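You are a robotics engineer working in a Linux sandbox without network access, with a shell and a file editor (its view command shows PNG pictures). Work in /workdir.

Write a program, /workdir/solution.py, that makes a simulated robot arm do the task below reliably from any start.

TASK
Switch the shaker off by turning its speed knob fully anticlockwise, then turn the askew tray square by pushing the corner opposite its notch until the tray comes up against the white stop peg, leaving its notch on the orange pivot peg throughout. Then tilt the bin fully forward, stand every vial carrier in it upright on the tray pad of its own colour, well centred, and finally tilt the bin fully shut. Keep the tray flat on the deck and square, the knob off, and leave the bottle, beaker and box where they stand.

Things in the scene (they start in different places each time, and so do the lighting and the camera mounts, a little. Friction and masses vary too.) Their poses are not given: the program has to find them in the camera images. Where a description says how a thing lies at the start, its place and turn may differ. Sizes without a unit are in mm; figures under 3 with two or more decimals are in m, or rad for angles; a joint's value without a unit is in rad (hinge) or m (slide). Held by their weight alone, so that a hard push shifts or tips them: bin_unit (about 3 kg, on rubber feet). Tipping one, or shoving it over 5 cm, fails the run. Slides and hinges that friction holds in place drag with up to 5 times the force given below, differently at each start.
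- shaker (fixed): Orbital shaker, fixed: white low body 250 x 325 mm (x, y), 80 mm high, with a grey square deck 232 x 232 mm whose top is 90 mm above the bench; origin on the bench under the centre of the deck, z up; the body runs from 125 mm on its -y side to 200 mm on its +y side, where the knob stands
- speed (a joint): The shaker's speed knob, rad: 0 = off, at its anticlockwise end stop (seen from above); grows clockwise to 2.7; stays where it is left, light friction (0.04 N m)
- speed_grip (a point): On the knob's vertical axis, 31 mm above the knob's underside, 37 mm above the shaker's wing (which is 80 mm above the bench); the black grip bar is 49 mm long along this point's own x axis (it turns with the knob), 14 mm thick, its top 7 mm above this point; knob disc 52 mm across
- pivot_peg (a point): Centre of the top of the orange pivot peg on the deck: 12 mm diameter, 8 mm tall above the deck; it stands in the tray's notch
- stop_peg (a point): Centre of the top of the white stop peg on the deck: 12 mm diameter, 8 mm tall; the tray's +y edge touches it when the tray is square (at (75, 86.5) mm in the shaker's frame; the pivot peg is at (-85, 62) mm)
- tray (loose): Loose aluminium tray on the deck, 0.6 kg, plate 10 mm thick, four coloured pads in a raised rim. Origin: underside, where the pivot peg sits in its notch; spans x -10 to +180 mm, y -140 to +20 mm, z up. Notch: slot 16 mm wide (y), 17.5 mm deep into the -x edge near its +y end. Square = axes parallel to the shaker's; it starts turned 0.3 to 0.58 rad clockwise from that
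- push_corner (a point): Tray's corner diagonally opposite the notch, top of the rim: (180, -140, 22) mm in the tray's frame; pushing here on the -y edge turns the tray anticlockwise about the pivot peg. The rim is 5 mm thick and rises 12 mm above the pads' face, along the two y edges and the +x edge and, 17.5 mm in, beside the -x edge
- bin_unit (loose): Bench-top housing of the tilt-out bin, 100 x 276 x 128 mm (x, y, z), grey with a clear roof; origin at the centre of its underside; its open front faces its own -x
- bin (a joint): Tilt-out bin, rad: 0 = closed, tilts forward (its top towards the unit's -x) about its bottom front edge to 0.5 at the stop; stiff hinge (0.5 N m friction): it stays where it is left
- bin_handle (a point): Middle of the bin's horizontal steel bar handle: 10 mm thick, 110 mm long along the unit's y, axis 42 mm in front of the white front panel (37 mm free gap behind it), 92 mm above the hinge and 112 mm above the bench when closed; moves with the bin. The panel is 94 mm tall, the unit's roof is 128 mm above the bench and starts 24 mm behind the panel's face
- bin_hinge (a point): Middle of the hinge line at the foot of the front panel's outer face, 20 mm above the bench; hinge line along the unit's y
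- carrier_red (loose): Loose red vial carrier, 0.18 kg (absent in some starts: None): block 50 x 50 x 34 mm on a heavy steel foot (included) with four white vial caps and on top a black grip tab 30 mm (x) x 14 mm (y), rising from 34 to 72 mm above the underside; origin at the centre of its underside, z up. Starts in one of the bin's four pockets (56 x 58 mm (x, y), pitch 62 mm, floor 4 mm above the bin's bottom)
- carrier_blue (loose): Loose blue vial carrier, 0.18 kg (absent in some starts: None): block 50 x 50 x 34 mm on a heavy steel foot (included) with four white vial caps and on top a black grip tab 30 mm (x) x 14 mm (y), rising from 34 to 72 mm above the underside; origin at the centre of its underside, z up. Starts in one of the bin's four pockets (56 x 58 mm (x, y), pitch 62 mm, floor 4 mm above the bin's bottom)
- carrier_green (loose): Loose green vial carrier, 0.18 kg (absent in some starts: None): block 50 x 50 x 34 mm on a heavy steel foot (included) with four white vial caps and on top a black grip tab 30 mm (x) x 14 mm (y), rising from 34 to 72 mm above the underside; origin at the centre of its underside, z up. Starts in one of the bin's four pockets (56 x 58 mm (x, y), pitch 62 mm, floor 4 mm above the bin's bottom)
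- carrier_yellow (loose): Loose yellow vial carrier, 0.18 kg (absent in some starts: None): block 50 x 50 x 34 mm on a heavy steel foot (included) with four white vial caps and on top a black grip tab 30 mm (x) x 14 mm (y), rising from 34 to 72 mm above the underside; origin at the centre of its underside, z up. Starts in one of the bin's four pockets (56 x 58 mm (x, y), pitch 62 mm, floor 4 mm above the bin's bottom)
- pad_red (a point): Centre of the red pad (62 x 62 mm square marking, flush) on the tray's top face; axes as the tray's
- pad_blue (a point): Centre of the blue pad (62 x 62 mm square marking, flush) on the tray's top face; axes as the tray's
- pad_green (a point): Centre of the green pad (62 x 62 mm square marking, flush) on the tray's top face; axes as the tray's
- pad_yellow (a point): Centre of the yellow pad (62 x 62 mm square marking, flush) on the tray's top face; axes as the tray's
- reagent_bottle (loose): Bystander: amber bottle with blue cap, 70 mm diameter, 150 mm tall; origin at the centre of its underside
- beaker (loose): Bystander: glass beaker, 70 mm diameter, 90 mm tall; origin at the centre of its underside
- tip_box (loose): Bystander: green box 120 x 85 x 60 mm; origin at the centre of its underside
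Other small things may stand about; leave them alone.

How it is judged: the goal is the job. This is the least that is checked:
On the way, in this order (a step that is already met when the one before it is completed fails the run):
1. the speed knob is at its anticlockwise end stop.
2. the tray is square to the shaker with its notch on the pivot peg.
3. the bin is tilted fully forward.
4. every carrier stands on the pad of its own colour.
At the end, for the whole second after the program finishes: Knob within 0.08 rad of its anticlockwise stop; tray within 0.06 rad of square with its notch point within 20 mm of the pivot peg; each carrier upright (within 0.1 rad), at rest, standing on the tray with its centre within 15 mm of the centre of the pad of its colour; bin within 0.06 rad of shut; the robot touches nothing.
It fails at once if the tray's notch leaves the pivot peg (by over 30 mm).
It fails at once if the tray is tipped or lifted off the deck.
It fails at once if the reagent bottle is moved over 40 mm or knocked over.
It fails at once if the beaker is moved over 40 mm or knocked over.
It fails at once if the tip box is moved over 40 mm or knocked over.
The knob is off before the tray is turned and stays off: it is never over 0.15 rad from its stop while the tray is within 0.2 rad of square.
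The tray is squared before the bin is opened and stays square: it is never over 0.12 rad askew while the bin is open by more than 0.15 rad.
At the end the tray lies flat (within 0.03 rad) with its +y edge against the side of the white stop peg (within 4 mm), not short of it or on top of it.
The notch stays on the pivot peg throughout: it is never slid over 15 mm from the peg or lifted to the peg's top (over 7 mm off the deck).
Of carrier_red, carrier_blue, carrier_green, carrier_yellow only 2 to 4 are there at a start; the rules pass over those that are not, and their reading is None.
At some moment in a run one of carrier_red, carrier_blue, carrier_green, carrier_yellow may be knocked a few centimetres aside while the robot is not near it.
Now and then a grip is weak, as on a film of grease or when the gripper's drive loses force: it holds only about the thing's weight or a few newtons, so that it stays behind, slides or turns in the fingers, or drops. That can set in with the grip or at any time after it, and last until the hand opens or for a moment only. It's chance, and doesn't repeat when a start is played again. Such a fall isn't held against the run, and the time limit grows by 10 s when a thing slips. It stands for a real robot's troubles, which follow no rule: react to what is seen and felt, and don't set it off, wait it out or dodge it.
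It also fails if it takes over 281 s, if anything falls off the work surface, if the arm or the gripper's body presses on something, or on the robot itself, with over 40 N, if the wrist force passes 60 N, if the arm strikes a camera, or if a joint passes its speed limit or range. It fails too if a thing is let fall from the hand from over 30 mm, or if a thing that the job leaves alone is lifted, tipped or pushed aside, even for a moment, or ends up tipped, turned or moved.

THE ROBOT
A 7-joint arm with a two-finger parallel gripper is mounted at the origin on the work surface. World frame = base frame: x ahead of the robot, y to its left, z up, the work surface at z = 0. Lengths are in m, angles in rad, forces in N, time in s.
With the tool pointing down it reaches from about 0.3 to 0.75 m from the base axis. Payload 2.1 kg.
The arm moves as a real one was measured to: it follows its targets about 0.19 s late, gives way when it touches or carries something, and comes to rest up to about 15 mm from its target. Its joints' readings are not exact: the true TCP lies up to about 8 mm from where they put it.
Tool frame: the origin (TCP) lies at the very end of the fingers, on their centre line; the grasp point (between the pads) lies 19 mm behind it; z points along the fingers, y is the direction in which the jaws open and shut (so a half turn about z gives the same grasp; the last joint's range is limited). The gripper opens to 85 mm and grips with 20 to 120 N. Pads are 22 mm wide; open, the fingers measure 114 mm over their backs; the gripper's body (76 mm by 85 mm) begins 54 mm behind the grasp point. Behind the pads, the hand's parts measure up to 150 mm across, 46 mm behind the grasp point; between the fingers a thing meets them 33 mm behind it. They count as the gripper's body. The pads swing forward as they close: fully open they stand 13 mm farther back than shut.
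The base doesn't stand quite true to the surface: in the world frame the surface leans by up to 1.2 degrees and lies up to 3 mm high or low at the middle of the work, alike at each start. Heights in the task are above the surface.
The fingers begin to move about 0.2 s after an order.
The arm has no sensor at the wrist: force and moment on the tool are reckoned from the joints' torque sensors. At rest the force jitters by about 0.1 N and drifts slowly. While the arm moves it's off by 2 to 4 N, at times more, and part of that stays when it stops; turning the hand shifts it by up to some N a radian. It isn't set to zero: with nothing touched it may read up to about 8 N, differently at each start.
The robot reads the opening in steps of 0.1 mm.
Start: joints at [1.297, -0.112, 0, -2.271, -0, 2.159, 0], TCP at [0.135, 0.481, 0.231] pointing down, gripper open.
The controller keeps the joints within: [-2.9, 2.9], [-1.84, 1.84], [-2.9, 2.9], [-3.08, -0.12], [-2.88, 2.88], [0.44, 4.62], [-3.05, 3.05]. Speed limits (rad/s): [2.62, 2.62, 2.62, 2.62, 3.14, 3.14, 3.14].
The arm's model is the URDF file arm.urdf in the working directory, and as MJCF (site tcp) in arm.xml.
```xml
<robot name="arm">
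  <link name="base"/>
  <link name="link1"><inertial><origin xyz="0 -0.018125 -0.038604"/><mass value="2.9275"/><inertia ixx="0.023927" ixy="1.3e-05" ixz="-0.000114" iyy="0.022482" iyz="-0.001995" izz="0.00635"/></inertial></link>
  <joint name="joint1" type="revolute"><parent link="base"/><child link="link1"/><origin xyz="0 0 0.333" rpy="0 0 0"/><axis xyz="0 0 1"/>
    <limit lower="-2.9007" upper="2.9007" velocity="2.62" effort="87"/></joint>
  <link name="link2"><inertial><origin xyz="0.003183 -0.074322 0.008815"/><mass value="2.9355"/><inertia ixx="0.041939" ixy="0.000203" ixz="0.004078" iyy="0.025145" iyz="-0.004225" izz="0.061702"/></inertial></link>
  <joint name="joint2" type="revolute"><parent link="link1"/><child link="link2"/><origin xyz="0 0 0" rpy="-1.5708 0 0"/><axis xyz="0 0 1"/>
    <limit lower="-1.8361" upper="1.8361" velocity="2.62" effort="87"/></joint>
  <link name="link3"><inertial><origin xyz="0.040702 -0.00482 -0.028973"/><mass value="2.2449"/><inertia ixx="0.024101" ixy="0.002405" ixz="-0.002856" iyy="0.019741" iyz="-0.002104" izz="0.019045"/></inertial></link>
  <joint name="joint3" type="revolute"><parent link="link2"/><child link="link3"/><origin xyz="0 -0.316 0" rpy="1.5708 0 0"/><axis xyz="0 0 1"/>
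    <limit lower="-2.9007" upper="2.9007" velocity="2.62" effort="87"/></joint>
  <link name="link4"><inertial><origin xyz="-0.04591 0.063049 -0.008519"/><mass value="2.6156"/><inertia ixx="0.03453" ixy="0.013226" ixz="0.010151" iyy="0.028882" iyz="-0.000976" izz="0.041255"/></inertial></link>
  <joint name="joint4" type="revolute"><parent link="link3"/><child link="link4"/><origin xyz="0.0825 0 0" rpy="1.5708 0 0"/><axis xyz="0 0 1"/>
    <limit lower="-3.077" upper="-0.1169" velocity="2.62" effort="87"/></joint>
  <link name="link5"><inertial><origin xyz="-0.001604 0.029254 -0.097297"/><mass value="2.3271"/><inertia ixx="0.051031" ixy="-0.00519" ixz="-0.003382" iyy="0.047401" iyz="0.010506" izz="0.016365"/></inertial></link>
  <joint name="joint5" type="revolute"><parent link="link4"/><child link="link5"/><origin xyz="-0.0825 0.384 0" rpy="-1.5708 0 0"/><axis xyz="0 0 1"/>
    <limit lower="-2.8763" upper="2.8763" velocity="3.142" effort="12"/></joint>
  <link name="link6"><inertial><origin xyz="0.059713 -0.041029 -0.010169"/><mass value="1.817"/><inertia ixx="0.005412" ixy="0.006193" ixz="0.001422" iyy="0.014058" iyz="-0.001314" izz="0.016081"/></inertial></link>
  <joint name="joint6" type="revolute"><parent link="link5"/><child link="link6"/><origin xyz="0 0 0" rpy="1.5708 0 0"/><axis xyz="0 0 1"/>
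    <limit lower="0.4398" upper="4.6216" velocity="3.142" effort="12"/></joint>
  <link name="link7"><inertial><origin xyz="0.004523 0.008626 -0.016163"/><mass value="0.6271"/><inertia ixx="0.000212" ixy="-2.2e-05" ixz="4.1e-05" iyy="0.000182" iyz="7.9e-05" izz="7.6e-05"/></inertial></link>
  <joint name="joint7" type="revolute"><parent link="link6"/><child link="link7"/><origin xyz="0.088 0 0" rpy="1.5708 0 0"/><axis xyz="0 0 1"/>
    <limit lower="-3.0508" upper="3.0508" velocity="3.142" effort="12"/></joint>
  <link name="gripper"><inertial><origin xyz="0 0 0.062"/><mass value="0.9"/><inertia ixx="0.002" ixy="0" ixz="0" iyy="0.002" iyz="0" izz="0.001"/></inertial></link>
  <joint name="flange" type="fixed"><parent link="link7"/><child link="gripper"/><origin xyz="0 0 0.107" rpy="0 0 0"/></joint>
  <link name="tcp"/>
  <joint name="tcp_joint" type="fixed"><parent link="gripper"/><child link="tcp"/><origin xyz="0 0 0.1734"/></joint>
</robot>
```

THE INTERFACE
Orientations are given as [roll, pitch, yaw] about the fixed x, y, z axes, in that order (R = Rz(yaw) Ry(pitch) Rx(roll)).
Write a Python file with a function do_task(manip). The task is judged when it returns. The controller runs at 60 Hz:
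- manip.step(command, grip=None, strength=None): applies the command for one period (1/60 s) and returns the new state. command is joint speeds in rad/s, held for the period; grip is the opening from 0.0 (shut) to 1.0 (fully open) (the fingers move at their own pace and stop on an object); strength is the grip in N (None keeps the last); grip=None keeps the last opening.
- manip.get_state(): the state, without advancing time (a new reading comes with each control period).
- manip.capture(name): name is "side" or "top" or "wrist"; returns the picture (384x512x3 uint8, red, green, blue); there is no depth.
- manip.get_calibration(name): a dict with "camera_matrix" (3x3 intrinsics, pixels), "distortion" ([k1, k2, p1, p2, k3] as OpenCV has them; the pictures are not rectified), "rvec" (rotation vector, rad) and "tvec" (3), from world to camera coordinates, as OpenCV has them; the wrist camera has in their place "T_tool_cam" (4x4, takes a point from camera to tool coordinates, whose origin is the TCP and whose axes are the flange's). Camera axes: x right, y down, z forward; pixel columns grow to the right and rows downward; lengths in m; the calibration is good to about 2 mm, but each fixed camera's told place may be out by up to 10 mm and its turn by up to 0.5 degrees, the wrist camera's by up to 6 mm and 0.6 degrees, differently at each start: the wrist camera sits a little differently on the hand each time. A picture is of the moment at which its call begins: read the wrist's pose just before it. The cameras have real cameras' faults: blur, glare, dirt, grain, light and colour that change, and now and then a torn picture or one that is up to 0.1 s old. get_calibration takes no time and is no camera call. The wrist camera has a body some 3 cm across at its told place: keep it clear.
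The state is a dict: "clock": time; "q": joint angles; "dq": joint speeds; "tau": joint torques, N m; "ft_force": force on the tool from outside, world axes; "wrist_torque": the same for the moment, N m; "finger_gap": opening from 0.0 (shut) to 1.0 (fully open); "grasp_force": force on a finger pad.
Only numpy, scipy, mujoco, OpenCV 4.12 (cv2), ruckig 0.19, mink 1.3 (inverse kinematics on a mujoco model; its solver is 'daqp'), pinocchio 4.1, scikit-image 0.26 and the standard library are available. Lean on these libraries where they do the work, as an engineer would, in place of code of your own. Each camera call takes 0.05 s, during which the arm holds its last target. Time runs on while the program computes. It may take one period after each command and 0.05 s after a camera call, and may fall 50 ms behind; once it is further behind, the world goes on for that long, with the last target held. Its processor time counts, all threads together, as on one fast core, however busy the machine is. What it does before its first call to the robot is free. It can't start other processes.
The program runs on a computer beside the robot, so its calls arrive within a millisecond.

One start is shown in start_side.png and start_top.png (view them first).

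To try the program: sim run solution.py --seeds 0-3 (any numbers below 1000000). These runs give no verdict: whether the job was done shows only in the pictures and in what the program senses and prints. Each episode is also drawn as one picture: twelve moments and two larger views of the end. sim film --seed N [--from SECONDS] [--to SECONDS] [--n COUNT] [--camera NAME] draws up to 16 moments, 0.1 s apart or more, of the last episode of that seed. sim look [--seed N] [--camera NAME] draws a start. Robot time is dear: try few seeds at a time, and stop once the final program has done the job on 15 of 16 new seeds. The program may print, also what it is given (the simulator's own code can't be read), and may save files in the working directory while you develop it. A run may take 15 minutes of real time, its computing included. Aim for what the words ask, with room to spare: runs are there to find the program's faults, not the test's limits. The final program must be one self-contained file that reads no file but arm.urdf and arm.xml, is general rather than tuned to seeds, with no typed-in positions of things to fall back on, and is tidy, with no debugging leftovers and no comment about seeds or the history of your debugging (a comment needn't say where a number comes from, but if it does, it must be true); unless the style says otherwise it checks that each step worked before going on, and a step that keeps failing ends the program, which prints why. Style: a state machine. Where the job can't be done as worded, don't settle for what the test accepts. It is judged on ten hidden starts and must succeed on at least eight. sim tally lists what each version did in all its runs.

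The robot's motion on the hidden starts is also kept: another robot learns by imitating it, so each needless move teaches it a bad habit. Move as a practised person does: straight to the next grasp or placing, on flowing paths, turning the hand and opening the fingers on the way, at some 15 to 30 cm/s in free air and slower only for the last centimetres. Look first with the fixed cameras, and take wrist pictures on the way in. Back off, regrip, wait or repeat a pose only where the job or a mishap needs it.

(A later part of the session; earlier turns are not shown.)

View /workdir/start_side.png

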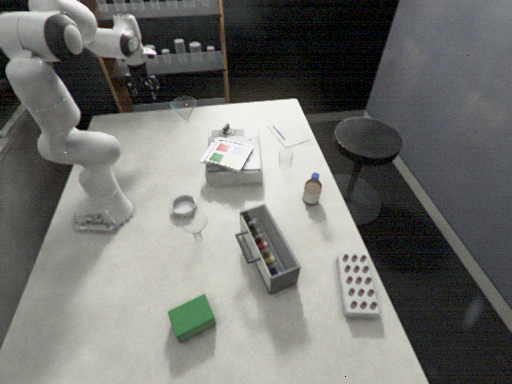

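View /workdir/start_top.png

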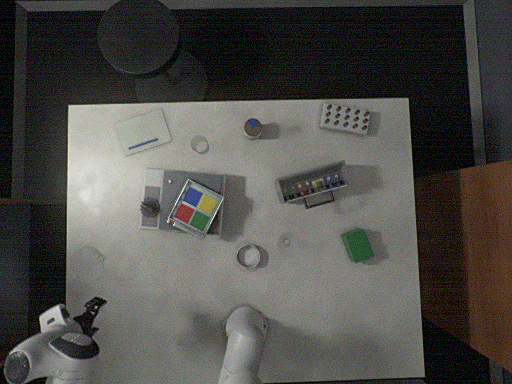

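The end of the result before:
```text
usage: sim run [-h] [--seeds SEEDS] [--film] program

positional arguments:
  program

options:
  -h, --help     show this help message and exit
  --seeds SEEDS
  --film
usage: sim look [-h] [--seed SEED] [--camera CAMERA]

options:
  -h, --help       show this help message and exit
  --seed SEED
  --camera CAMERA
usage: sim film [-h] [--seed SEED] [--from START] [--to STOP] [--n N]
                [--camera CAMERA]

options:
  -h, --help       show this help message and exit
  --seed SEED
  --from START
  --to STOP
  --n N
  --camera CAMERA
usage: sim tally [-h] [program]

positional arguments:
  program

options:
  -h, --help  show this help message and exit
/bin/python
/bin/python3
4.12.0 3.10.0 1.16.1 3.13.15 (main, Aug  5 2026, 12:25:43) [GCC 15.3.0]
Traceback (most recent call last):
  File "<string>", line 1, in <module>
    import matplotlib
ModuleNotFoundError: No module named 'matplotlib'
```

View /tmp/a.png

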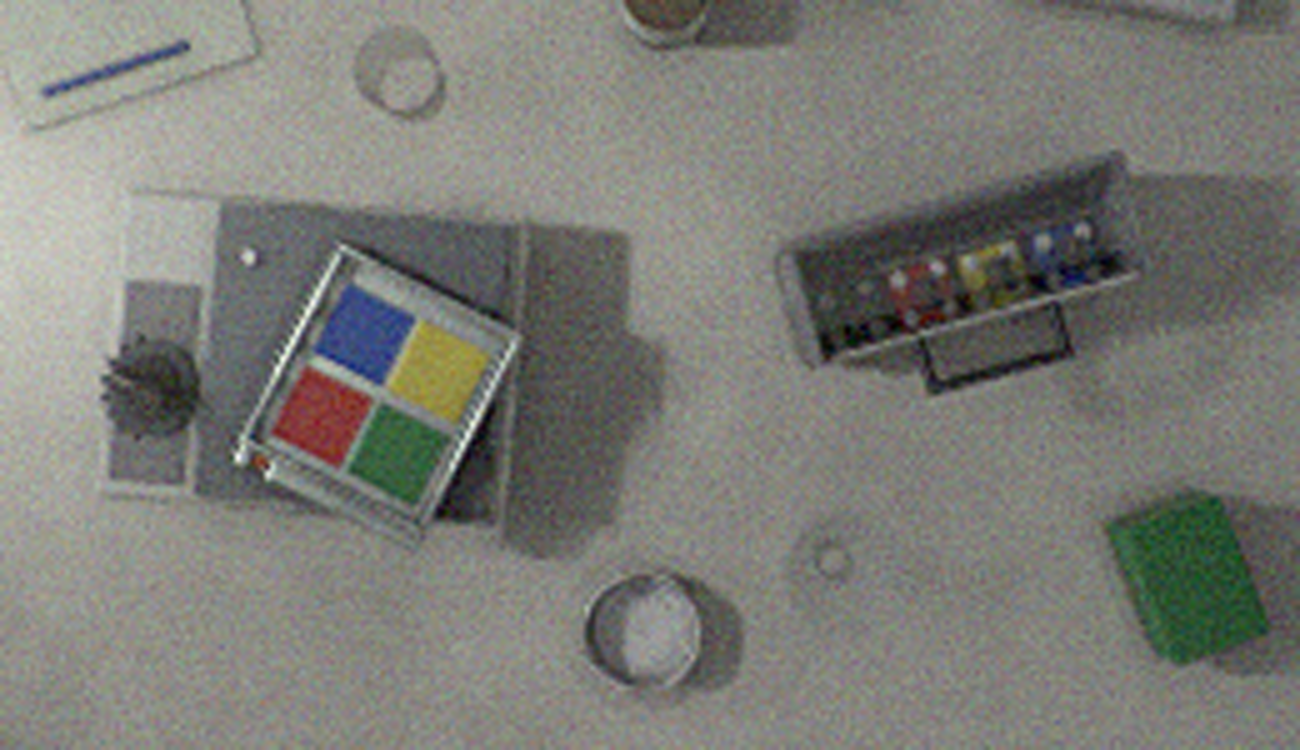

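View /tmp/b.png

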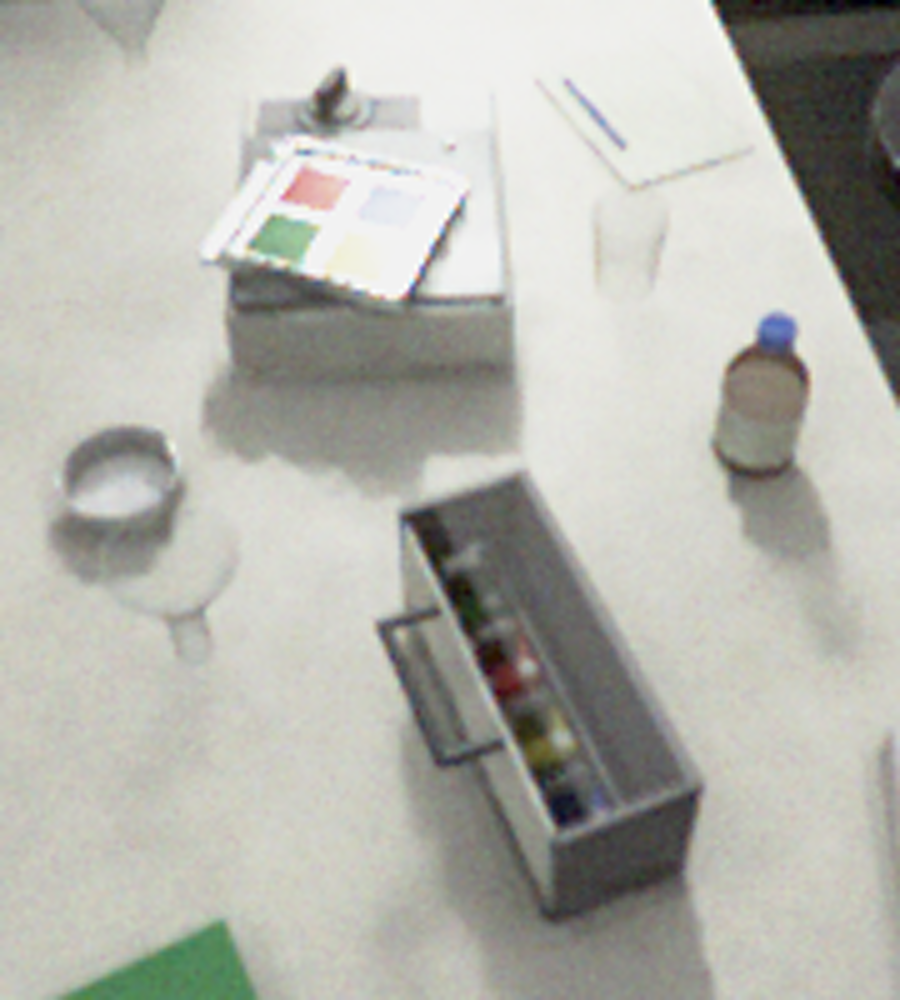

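```bash
cd /workdir; for s in 0 1 2 3 4 5 6 7; do time sim look --seed $s --camera top; done 2>&1 | grep -v '^$' | grep -v -e user -e sys; sim look --seed 0 --camera wrist; sim look --seed 0;  ls pics
```

```text
picture: /workdir/pics/look_1.png
real	0m4.522s
picture: /workdir/pics/look_2.png
real	0m4.472s
picture: /workdir/pics/look_3.png
real	0m4.279s
picture: /workdir/pics/look_4.png
real	0m4.326s
picture: /workdir/pics/look_5.png
real	0m4.172s
picture: /workdir/pics/look_6.png
real	0m4.105s
picture: /workdir/pics/look_7.png
real	0m4.063s
picture: /workdir/pics/look_8.png
real	0m3.560s
picture: /workdir/pics/look_9.png
picture: /workdir/pics/look_10.png
look_1.png
look_10.png
look_2.png
look_3.png
look_4.png
look_5.png
look_6.png
look_7.png
look_8.png
look_9.png
```

```bash
cd /workdir; python3 -c "
import cv2,numpy as np
im=[cv2.imread(f'pics/look_{i}.png') for i in range(1,11)]
print([i.shape for i in im])
im=[cv2.resize(i,(512,384)) for i in im]
cv2.imwrite('/tmp/a.png',np.vstack([np.hstack(im[0:3]),np.hstack(im[3:6]),np.hstack(im[6:9])]))"
```

View /tmp/a.png

View /workdir/pics/look_10.png

```text
[(384, 512, 3), (384, 512, 3), (384, 512, 3), (384, 512, 3), (384, 512, 3), (384, 512, 3), (384, 512, 3), (384, 512, 3), (384, 512, 3), (384, 512, 3)]
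```

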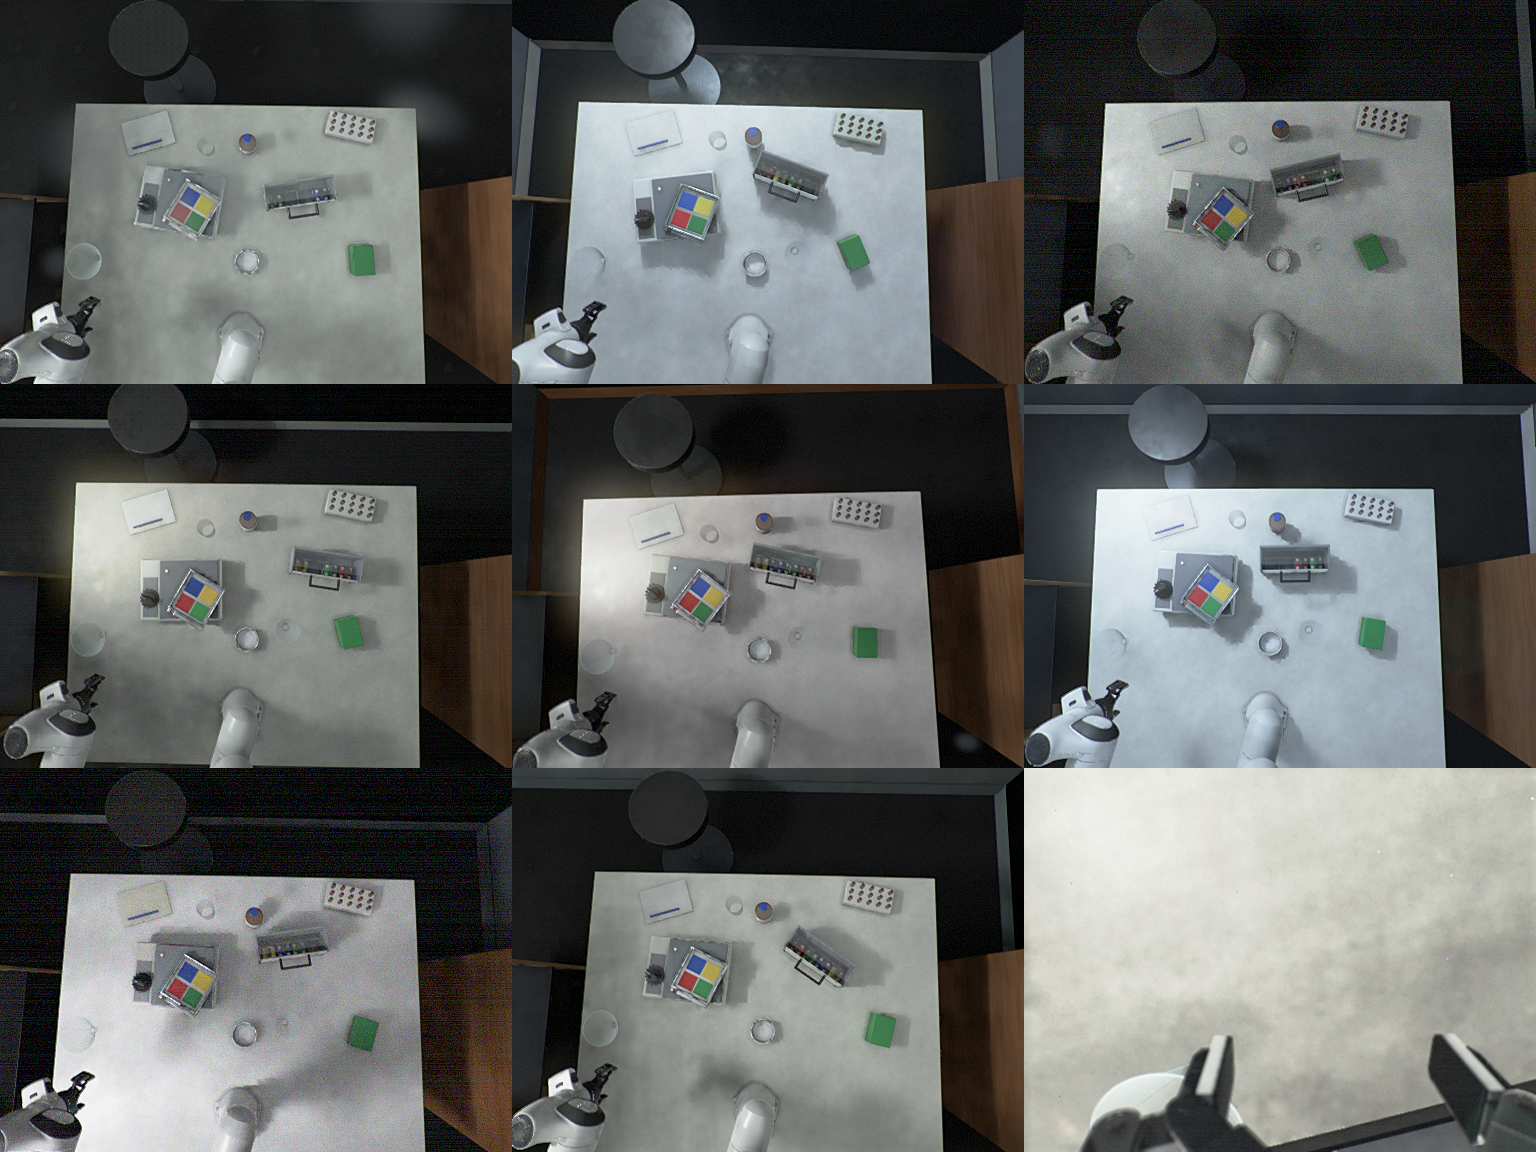

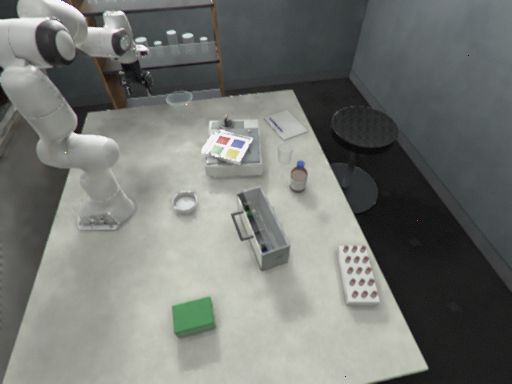

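```bash
mkdir -p /workdir/dev /workdir/data; cd /workdir; cat > dev/p0.py <<'E'
import numpy as np, pickle, time, os
def do_task(m):
    d={}
    for n in ('top','side','wrist'):
        d[n+'_cal']=m.get_calibration(n); d[n]=[m.capture(n) for _ in range(4)]
    d['state']=m.get_state()
    np.set_printoptions(precision=4,suppress=True)
    for k in d:
        if 'cal' in k or k=='state': print(k,d[k])
    print(os.getcwd(), os.listdir('.'))
    pickle.dump(d,open('data/p0_%d.pkl'%(time.time()*1000),'wb'))
E
time sim run dev/p0.py --seeds 0-1; ls data pics
```

```text
seed 0: ran (1.9 s)
  peaks (forces smoothed over 0.04 s; joint_speed as a share of its limit): {'wrist_N': 0.04, 'joint_speed': 0.0}
  printed:
    top_cal {'camera_matrix': array([[292.944,   0.   , 257.092],
           [  0.   , 292.984, 187.996],
           [  0.   ,   0.   ,   1.   ]]), 'distortion': array([-0.033 ,  0.0374,  0.0003, -0.0001, -0.013 ]), 'rvec': array([ 2.1833, -2.1664,  0.076 ]), 'tvec': array([-0.0625,  0.5843,  1.2024])}
    side_cal {'camera_matrix': array([[293.08 ,   0.   , 257.484],
           [  0.   , 293.168, 186.324],
           [  0.   ,   0.   ,   1.   ]]), 'distortion': array([-0.0326,  0.0369, -0.0002, -0.0002, -0.0128]), 'rvec': array([ 2.4154, -0.2349,  0.0583]), 'tvec': array([-0.5745,  0.102 ,  1.204 ])}
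    wrist_cal {'camera_matrix': array([[345.92,   0.  , 256.3 ],
           [  0.  , 345.76, 191.82],
           [  0.  ,   0.  ,   1.  ]]), 'distortion': array([-0.028 ,  0.0185,  0.    ,  0.    ,  0.    ]), 'T_tool_cam': array([[-0.0002,  0.9477,  0.3193, -0.082 ],
           [-1.    , -0.0003,  0.0003,  0.0203],
           [ 0.0004, -0.3193,  0.9477, -0.1423],
           [ 0.    ,  0.    ,  0.    ,  1.    ]])}
    state {'clock': 0.6, 'q': array([ 1.297 , -0.1096,  0.    , -2.2724,  0.    ,  2.159 ,  0.0001]), 'dq': array([ 0.0001, -0.0002, -0.0003,  0.0014,  0.0007, -0.0009,  0.0001]), 'tau': array([  0.6991, -29.6038,   0.542 ,  24.0089,   1.0165,   2.0541,
            -0.083 ]), 'ft_force': array([ 2.3038,  2.6529, -4.8161]), 'wrist_torque': array([ 0.3495, -0.6028, -0.1713]), 'grasp_force': 0.0, 'finger_gap': 0.9998126463700234}
    /workdir ['start_side.png', 'dev', 'arm.xml', 'data', 'pics', 'arm.urdf', 'start_top.png']
seed 1: ran (1.9 s)
  peaks (forces smoothed over 0.04 s; joint_speed as a share of its limit): {'wrist_N': 0.04, 'joint_speed': 0.0}
  printed:
    top_cal {'camera_matrix': array([[292.944,   0.   , 257.092],
           [  0.   , 292.984, 187.996],
           [  0.   ,   0.   ,   1.   ]]), 'distortion': array([-0.033 ,  0.0374,  0.0003, -0.0001, -0.013 ]), 'rvec': array([ 2.2006, -2.1676,  0.1055]), 'tvec': array([-0.0723,  0.5805,  1.1785])}
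    side_cal {'camera_matrix': array([[293.08 ,   0.   , 257.484],
           [  0.   , 293.168, 186.324],
           [  0.   ,   0.   ,   1.   ]]), 'distortion': array([-0.0326,  0.0369, -0.0002, -0.0002, -0.0128]), 'rvec': array([ 2.4111, -0.1744,  0.0464]), 'tvec': array([-0.5643,  0.0868,  1.2152])}
    wrist_cal {'camera_matrix': array([[345.92,   0.  , 256.3 ],
           [  0.  , 345.76, 191.82],
           [  0.  ,   0.  ,   1.  ]]), 'distortion': array([-0.028 ,  0.0185,  0.    ,  0.    ,  0.    ]), 'T_tool_cam': array([[-0.0002,  0.9477,  0.3193, -0.082 ],
           [-1.    , -0.0003,  0.0003,  0.0203],
           [ 0.0004, -0.3193,  0.9477, -0.1423],
           [ 0.    ,  0.    ,  0.    ,  1.    ]])}
    state {'clock': 0.6, 'q': array([ 1.297 , -0.1096, -0.    , -2.2723,  0.    ,  2.1591, -0.    ]), 'dq': array([-0.    ,  0.0004,  0.0001, -0.0016,  0.0001,  0.0017, -0.0007]), 'tau': array([  0.4291, -28.0553,   0.3231,  24.9052,   0.5922,   3.2054,
            -0.0785]), 'ft_force': array([-0.1126, -3.9448, -1.3161]), 'wrist_torque': array([-0.2123,  0.0664, -0.1635]), 'grasp_force': 0.0, 'finger_gap': 0.9998126463700234}
    /workdir ['start_side.png', 'dev', 'arm.xml', 'data', 'pics', 'arm.urdf', 'start_top.png']
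2 run
data:
p0_1799221035285.pkl
p0_1799221035896.pkl

pics:
look_1.png
look_10.png
look_2.png
look_3.png
look_4.png
look_5.png
look_6.png
look_7.png
look_8.png
look_9.png

real	0m7.905s
user	0m0.029s
sys	0m0.008s
```

```bash
cd /workdir; rm data/*; cat > dev/p0.py <<'E'
import numpy as np, pickle
def do_task(m):
    d={}
    for n in ('top','side','wrist'):
        d[n+'_cal']=m.get_calibration(n); d[n]=[m.capture(n) for _ in range(3)]
    d['state']=m.get_state()
    tag='%06d'%(abs(d['top_cal']['rvec'][2])*1e8%1e6)
    print('TAG',tag)
    pickle.dump(d,open('data/t_%s.pkl'%tag,'wb'))
E
sim run dev/p0.py --seeds 0-23 > /tmp/o.txt; awk '/^seed/{s=$2; sub(":","",s)} /TAG/{print "mv data/t_"$2".pkl data/start_"s".pkl"}' /tmp/o.txt | sh; ls data; 
cat > dev/ortho.py <<'E'
import numpy as np, cv2, pickle
def ortho(img,cal,z,x0=0.25,x1=0.85,y0=-0.5,y1=0.45,res=0.0015):
    xs=np.arange(x1,x0,-res); ys=np.arange(y1,y0,-res)
    X,Y=np.meshgrid(xs,ys,indexing='ij')
    P=np.stack([X,Y,np.full_like(X,z)],-1).reshape(-1,3)
    uv=cv2.projectPoints(P,np.array(cal['rvec']),np.array(cal['tvec']),cal['camera_matrix'],cal['distortion'])[0].reshape(X.shape+(2,)).astype(np.float32)
    return cv2.remap(img,uv[...,0],uv[...,1],cv2.INTER_CUBIC)
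if __name__=='__main__':
    o=[]
    for s in range(24):
        d=pickle.load(open(f'data/start_{s}.pkl','rb'))
        o.append(ortho(np.mean(d['top'],0).astype(np.uint8),d['top_cal'],0.11,x0=0.3,x1=0.78)[...,::-1])
    for k in range(2):
        cv2.imwrite(f'/tmp/{"ab"[k]}.png',np.vstack([np.hstack(o[12*k+i:12*k+i+3]) for i in range(0,12,3)]))
E
python dev/ortho.py
```

View /tmp/a.png

View /tmp/b.png

```text
start_0.pkl
start_1.pkl
start_10.pkl
start_11.pkl
start_12.pkl
start_13.pkl
start_14.pkl
start_15.pkl
start_16.pkl
start_17.pkl
start_18.pkl
start_19.pkl
start_2.pkl
start_20.pkl
start_21.pkl
start_22.pkl
start_23.pkl
start_3.pkl
start_4.pkl
start_5.pkl
start_6.pkl
start_7.pkl
start_8.pkl
start_9.pkl
```

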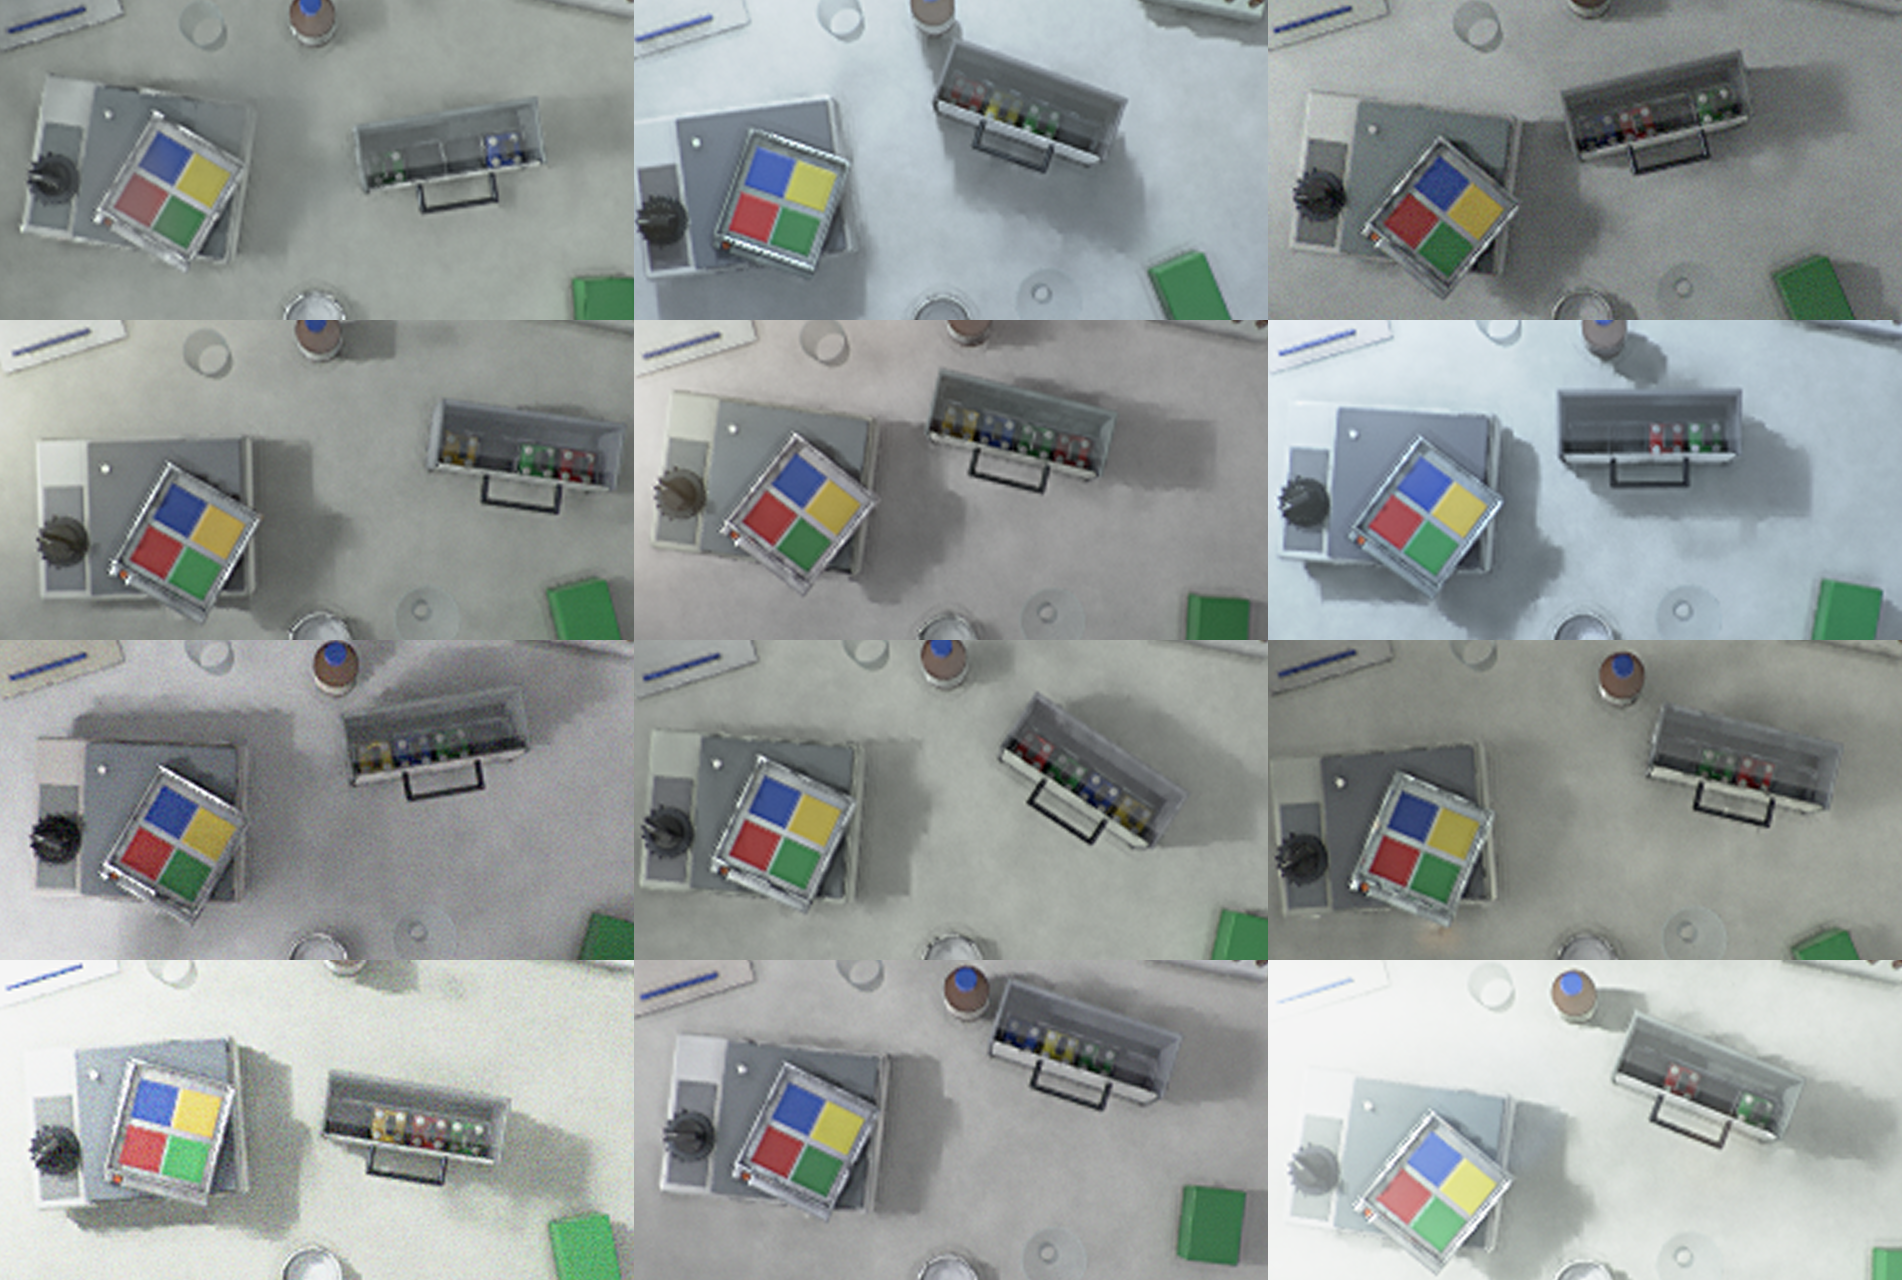

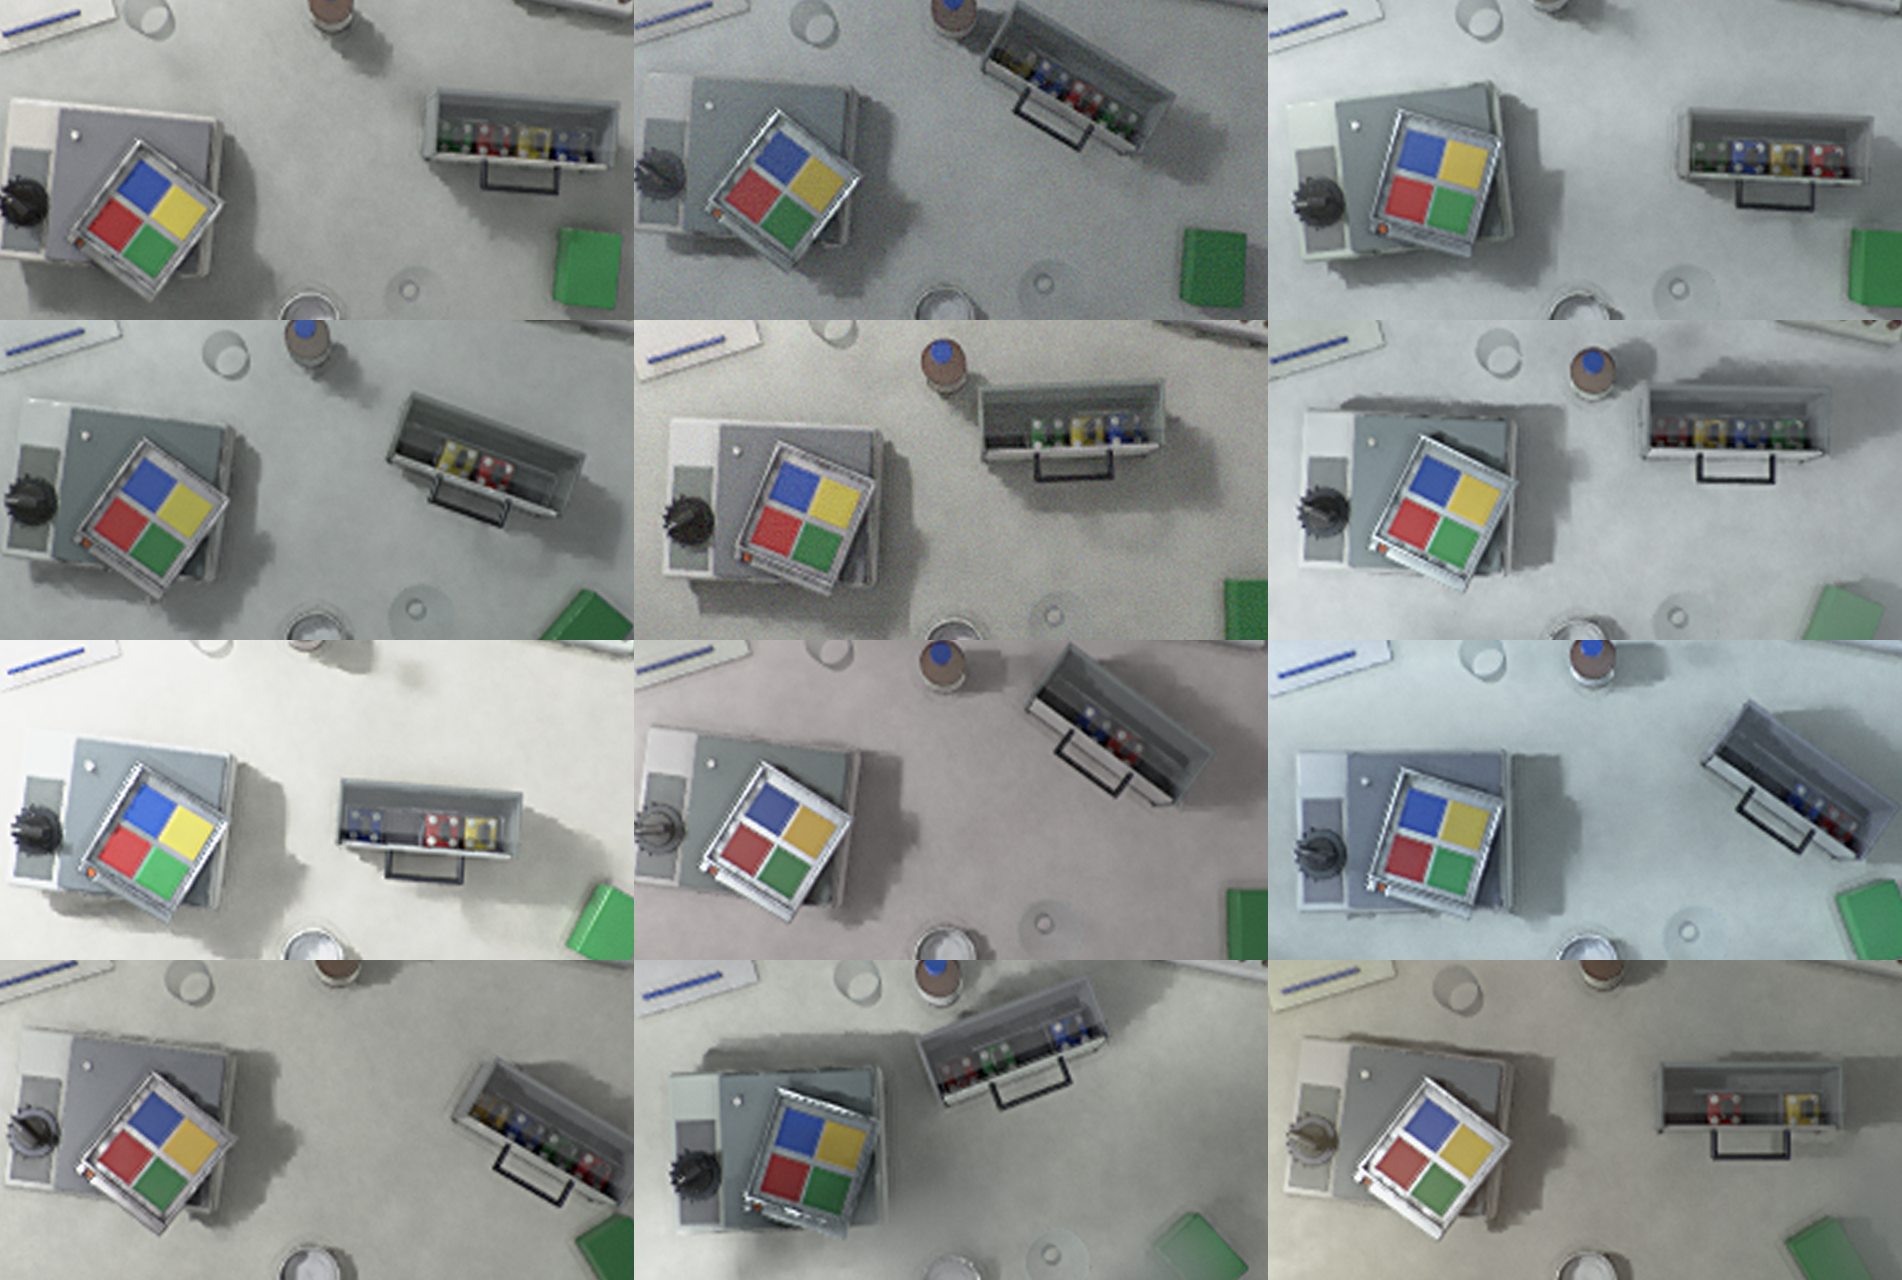

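```bash
cd /workdir; cat > dev/coarse.py <<'E'
import numpy as np, cv2
def rz(a): c,s=np.cos(a),np.sin(a); return np.array([[c,-s,0],[s,c,0],[0,0,1.]])
def ortho(img,cal,z,x0,x1,y0,y1,res):
    xs=np.arange(x0,x1,res); ys=np.arange(y0,y1,res)
    X,Y=np.meshgrid(xs,ys,indexing='ij')
    P=np.stack([X,Y,np.full_like(X,z)],-1).reshape(-1,3)
    uv=cv2.projectPoints(P,np.array(cal['rvec']),np.array(cal['tvec']),cal['camera_matrix'],cal['distortion'])[0].reshape(X.shape+(2,)).astype(np.float32)
    return cv2.remap(img,uv[...,0],uv[...,1],cv2.INTER_LINEAR),X,Y
def coarse(img,cal):
    img=img.astype(np.float32)
    o,X,Y=ortho(img,cal,0.10,0.28,0.8,-0.55,0.5,0.003)
    o=cv2.GaussianBlur(o,(0,0),1); o=o/np.median(o.reshape(-1,3),0)
    r,g,b=np.moveaxis(o/o.mean(2,keepdims=True),2,0)
    sc={'red':r-np.maximum(g,b),'blue':b-np.maximum(r,g),'yellow':np.minimum(r,g)-b}
    c={}
    for k,s in sc.items():
        f=cv2.blur(np.clip(s,0,.2),(19,19)); i=np.unravel_index(f.argmax(),f.shape)
        m=(s>s[i]/2)&(np.hypot(X-X[i],Y-Y[i])<0.048); c[k]=np.array([X[m].mean(),Y[m].mean()])
    ex=c['blue']-c['red']; ey=c['blue']-c['yellow']; yaw=np.arctan2(ex[1]-ey[0],ex[0]+ey[1])
    cen=(c['red']+c['yellow'])/2
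    o,X,Y=ortho(img.mean(2),cal,0.112,0.35,0.8,-0.55,0.2,0.003); L=np.log(o+10)
    best=(-1,)
    u,v=np.meshgrid(np.arange(-25,26)*.003,np.arange(-25,26)*.003,indexing='ij')
    for a in np.arange(-.9,.9,.04):
        x=u*np.cos(a)+v*np.sin(a); y=-u*np.sin(a)+v*np.cos(a)
        d=np.minimum(np.hypot(x,np.maximum(abs(y)-.052,0)),np.hypot(abs(y)-.052,np.maximum(abs(x-.016)-.016,0)))
        p=np.exp(-(d/.004)**2); n=np.exp(-((d-.012)/.004)**2)*(x<.03)
        f=cv2.filter2D(L,-1,(n/n.sum()-p/p.sum()).astype(np.float32)); i=np.unravel_index(f.argmax(),f.shape)
        if f[i]>best[0]: best=(f[i],X[i],Y[i],a)
    return cen,yaw,np.linalg.norm(ex),np.linalg.norm(ey),np.array(best)
if __name__=='__main__':
    import pickle; np.set_printoptions(precision=3,suppress=True)
    for s in range(24):
        d=pickle.load(open(f'data/start_{s}.pkl','rb')); c=coarse(d['top'][0],d['top_cal']); print(s,c[0],np.round(c[1:4],3),c[4])
E
python dev/coarse.py; python - <<'E'
import pickle,cv2,numpy as np
o=[pickle.load(open(f'/workdir/data/start_{s}.pkl','rb'))['wrist'][0][230:,:,::-1] for s in range(24)]
cv2.imwrite('/tmp/a.png',np.vstack([np.hstack(o[i:i+3]) for i in range(0,24,3)]))
E
```

View /tmp/a.png

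```text
0 [0.495 0.194] [-0.53   0.073  0.066] [ 0.61   0.473 -0.238  0.14 ]
1 [0.478 0.231] [-0.33   0.072  0.066] [ 0.497  0.578 -0.175 -0.38 ]
2 [0.456 0.19 ] [-0.688  0.073  0.067] [ 0.618  0.536 -0.157  0.22 ]
3 [0.447 0.172] [-0.503  0.072  0.067] [ 0.711  0.5   -0.328 -0.14 ]
4 [0.491 0.202] [-0.659  0.071  0.066] [ 0.79   0.536 -0.109 -0.22 ]
5 [0.486 0.213] [-0.638  0.072  0.066] [ 0.533  0.533 -0.121  0.02 ]
6 [0.475 0.186] [-0.517  0.072  0.067] [ 0.83   0.551 -0.217  0.18 ]
7 [0.492 0.227] [-0.422  0.072  0.067] [ 0.907  0.506 -0.19  -0.58 ]
8 [0.469 0.219] [-0.387  0.072  0.067] [ 0.793  0.515 -0.244 -0.22 ]
9 [0.524 0.198] [-0.244  0.072  0.067] [ 0.655  0.455 -0.157 -0.14 ]
10 [0.511 0.193] [-0.451  0.072  0.067] [ 0.739  0.575 -0.199 -0.3  ]
11 [0.433 0.2  ] [-0.679  0.072  0.067] [ 0.625  0.521 -0.175 -0.38 ]
12 [0.452 0.233] [-0.646  0.072  0.067] [ 0.561  0.497 -0.328 -0.06 ]
13 [0.495 0.226] [-0.649  0.072  0.067] [ 0.738  0.584 -0.169 -0.54 ]
14 [0.507 0.2  ] [-0.262  0.072  0.066] [ 0.67  0.47 -0.31 -0.06]
15 [0.484 0.224] [-0.616  0.073  0.067] [ 0.669  0.491 -0.25  -0.34 ]
16 [0.485 0.196] [-0.389  0.072  0.066] [ 0.58   0.542 -0.208  0.02 ]
17 [0.493 0.189] [-0.453  0.072  0.067] [ 0.883  0.539 -0.25  -0.02 ]
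18 [0.477 0.22 ] [-0.538  0.071  0.067] [ 0.62   0.422 -0.184 -0.1  ]
19 [0.479 0.237] [-0.546  0.072  0.066] [ 0.82   0.581 -0.226 -0.66 ]
20 [0.478 0.199] [-0.288  0.072  0.067] [ 0.816  0.494 -0.298 -0.62 ]
21 [0.493 0.216] [-0.663  0.072  0.067] [ 0.88  0.44 -0.34 -0.5 ]
22 [0.478 0.184] [-0.303  0.072  0.067] [ 0.74   0.578 -0.151  0.38 ]
23 [0.485 0.203] [-0.637  0.072  0.067] [ 0.729  0.485 -0.274  0.02 ]
```

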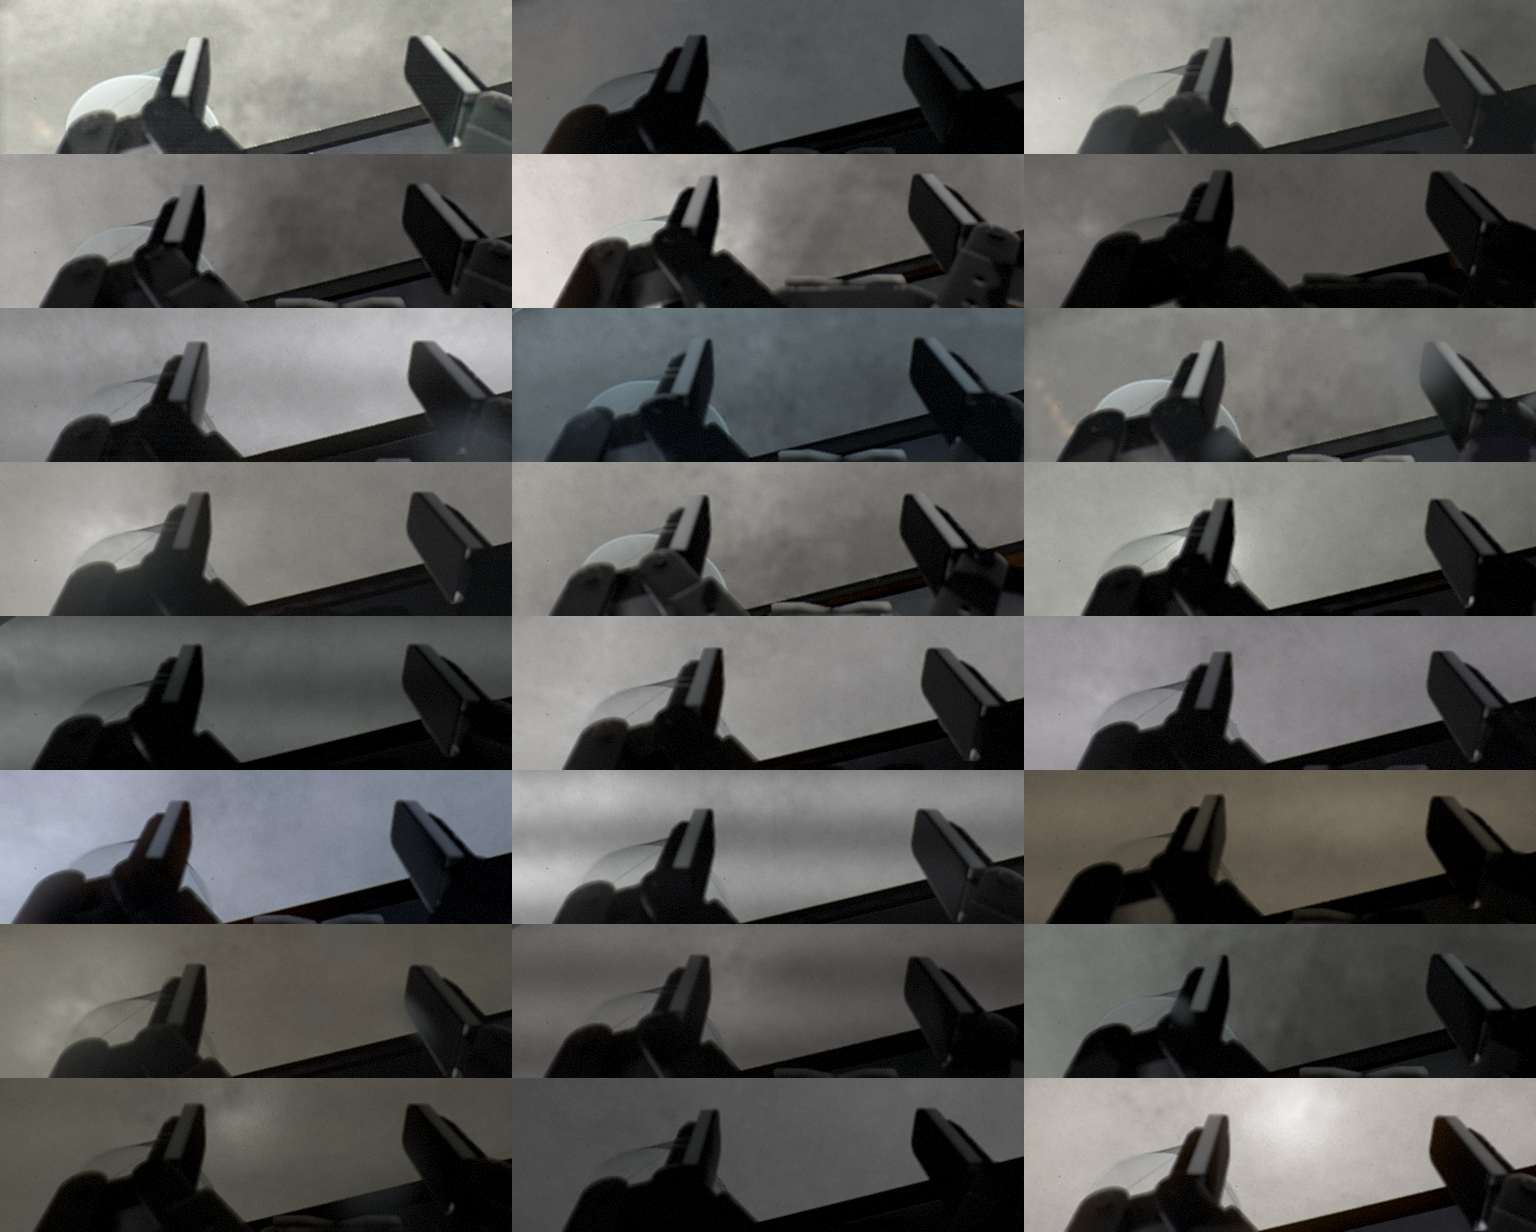

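```bash
cd /workdir; cat > dev/arm0.py <<'E'
import numpy as np, mujoco, mink, pickle
from scipy.spatial.transform import Rotation as Ro
DT=1/60
def rot(yaw,tilt=0,roll=0): return Ro.from_euler('ZYX',[yaw,-tilt,np.pi+roll]).as_matrix()
class Arm:
    def __init__(s,m):
        s.m=m; s.model=mujoco.MjModel.from_xml_path('arm.xml'); s.cfg=mink.Configuration(s.model); s.d=mujoco.MjData(s.model)
        s.task=mink.FrameTask('tcp','site',1.,1.); s.post=mink.PostureTask(s.model,cost=[0,0,.02,0,0,0,0]); s.post.set_target(np.zeros(7))
        s.st=m.get_state(); s.qt=s.st['q'].copy(); s.cfg.update(s.qt); s.log=[]; s.pics=[]; s.grip=1.; s.strength=40
        T=s.fk(s.qt); s.x=np.r_[T[:3,3],np.arctan2(T[1,0],T[0,0]),0]
    def fk(s,q):
        s.d.qpos[:]=q; mujoco.mj_kinematics(s.model,s.d); T=np.eye(4); T[:3,3]=s.d.site_xpos[0]; T[:3,:3]=s.d.site_xmat[0].reshape(3,3); return T
    def step(s):
        s.task.set_target(mink.SE3.from_rotation_and_translation(mink.SO3.from_matrix(rot(*s.x[3:])),s.x[:3]))
        for _ in range(2): s.cfg.integrate_inplace(mink.solve_ik(s.cfg,[s.task,s.post],DT,'daqp',damping=1e-4),DT)
        v=np.clip((s.cfg.q-s.qt)/DT,-2,2); s.qt+=v*DT
        s.st=s.m.step(v,s.grip,s.strength); s.log.append(dict(s.st,qt=s.qt.copy(),x=s.x.copy(),T=s.fk(s.st['q'])))
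    def move(s,x,T,stop=None):
        x0=s.x.copy(); n=int(T*60)
        for i in range(1,n+1):
            u=i/n; s.x=x0+(np.array(x)-x0)*(10*u**3-15*u**4+6*u**5); s.step()
            if stop and stop(): return
    def wait(s,T):
        for _ in range(int(T*60)): s.step()
    def pic(s,n='wrist'):
        st=s.m.get_state(); s.pics.append(dict(n=n,T=s.fk(st['q']),st=st,img=s.m.capture(n)))
    def save(s,f): pickle.dump(dict(log=s.log,pics=s.pics,cal={n:s.m.get_calibration(n) for n in('top','side','wrist')}),open(f,'wb'))
E
cat > dev/p1.py <<'E'
import sys; sys.path.insert(0,'dev')
from arm0 import *; from coarse import *
def do_task(m):
    a=Arm(m); a.pic(); cen,yaw,_,_,h=coarse(m.capture('top'),m.get_calibration('top'))
    piv=cen+rz(yaw)[:2,:2]@[-.088,.06]; kn=piv+[.045,.1]
    def look(x,T=1.5): a.move(x,T); a.wait(.8); a.pic()
    look([*kn,.26,0.3,0],2.5); look([*kn,.17,0.3,0]); look([*kn,.17,-1,0])
    look([*cen,.24,0,0]);a.grip=.4; look([*cen,.16,0,0]); a.grip=0
    look([cen[0],cen[1]-.1,.22,0,0]); a.grip=.4
    look([h[1],h[2],.26,h[3],0],2.5); look([h[1],h[2],.17,h[3],0]); look([h[1],h[2],.18,h[3],.5]); look([h[1],h[2],.18,h[3]+1.57,0],2)
    a.save('data/p1_%d.pkl'%(cen[0]*1000))
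E
time sim run dev/p1.py --seeds 4; ls data/p1*
```

```text
seed 4: ran (27.62 s, 0.22 s of it while the program computed)
  peaks (forces smoothed over 0.04 s; joint_speed as a share of its limit): {'wrist_N': 1.07, 'joint_speed': 0.5}
seed 4 drawn, picture: /workdir/pics/film_27_4.png
1 run
data/p1_491.pkl

real	0m33.074s
user	0m0.024s
sys	0m0.015s
```

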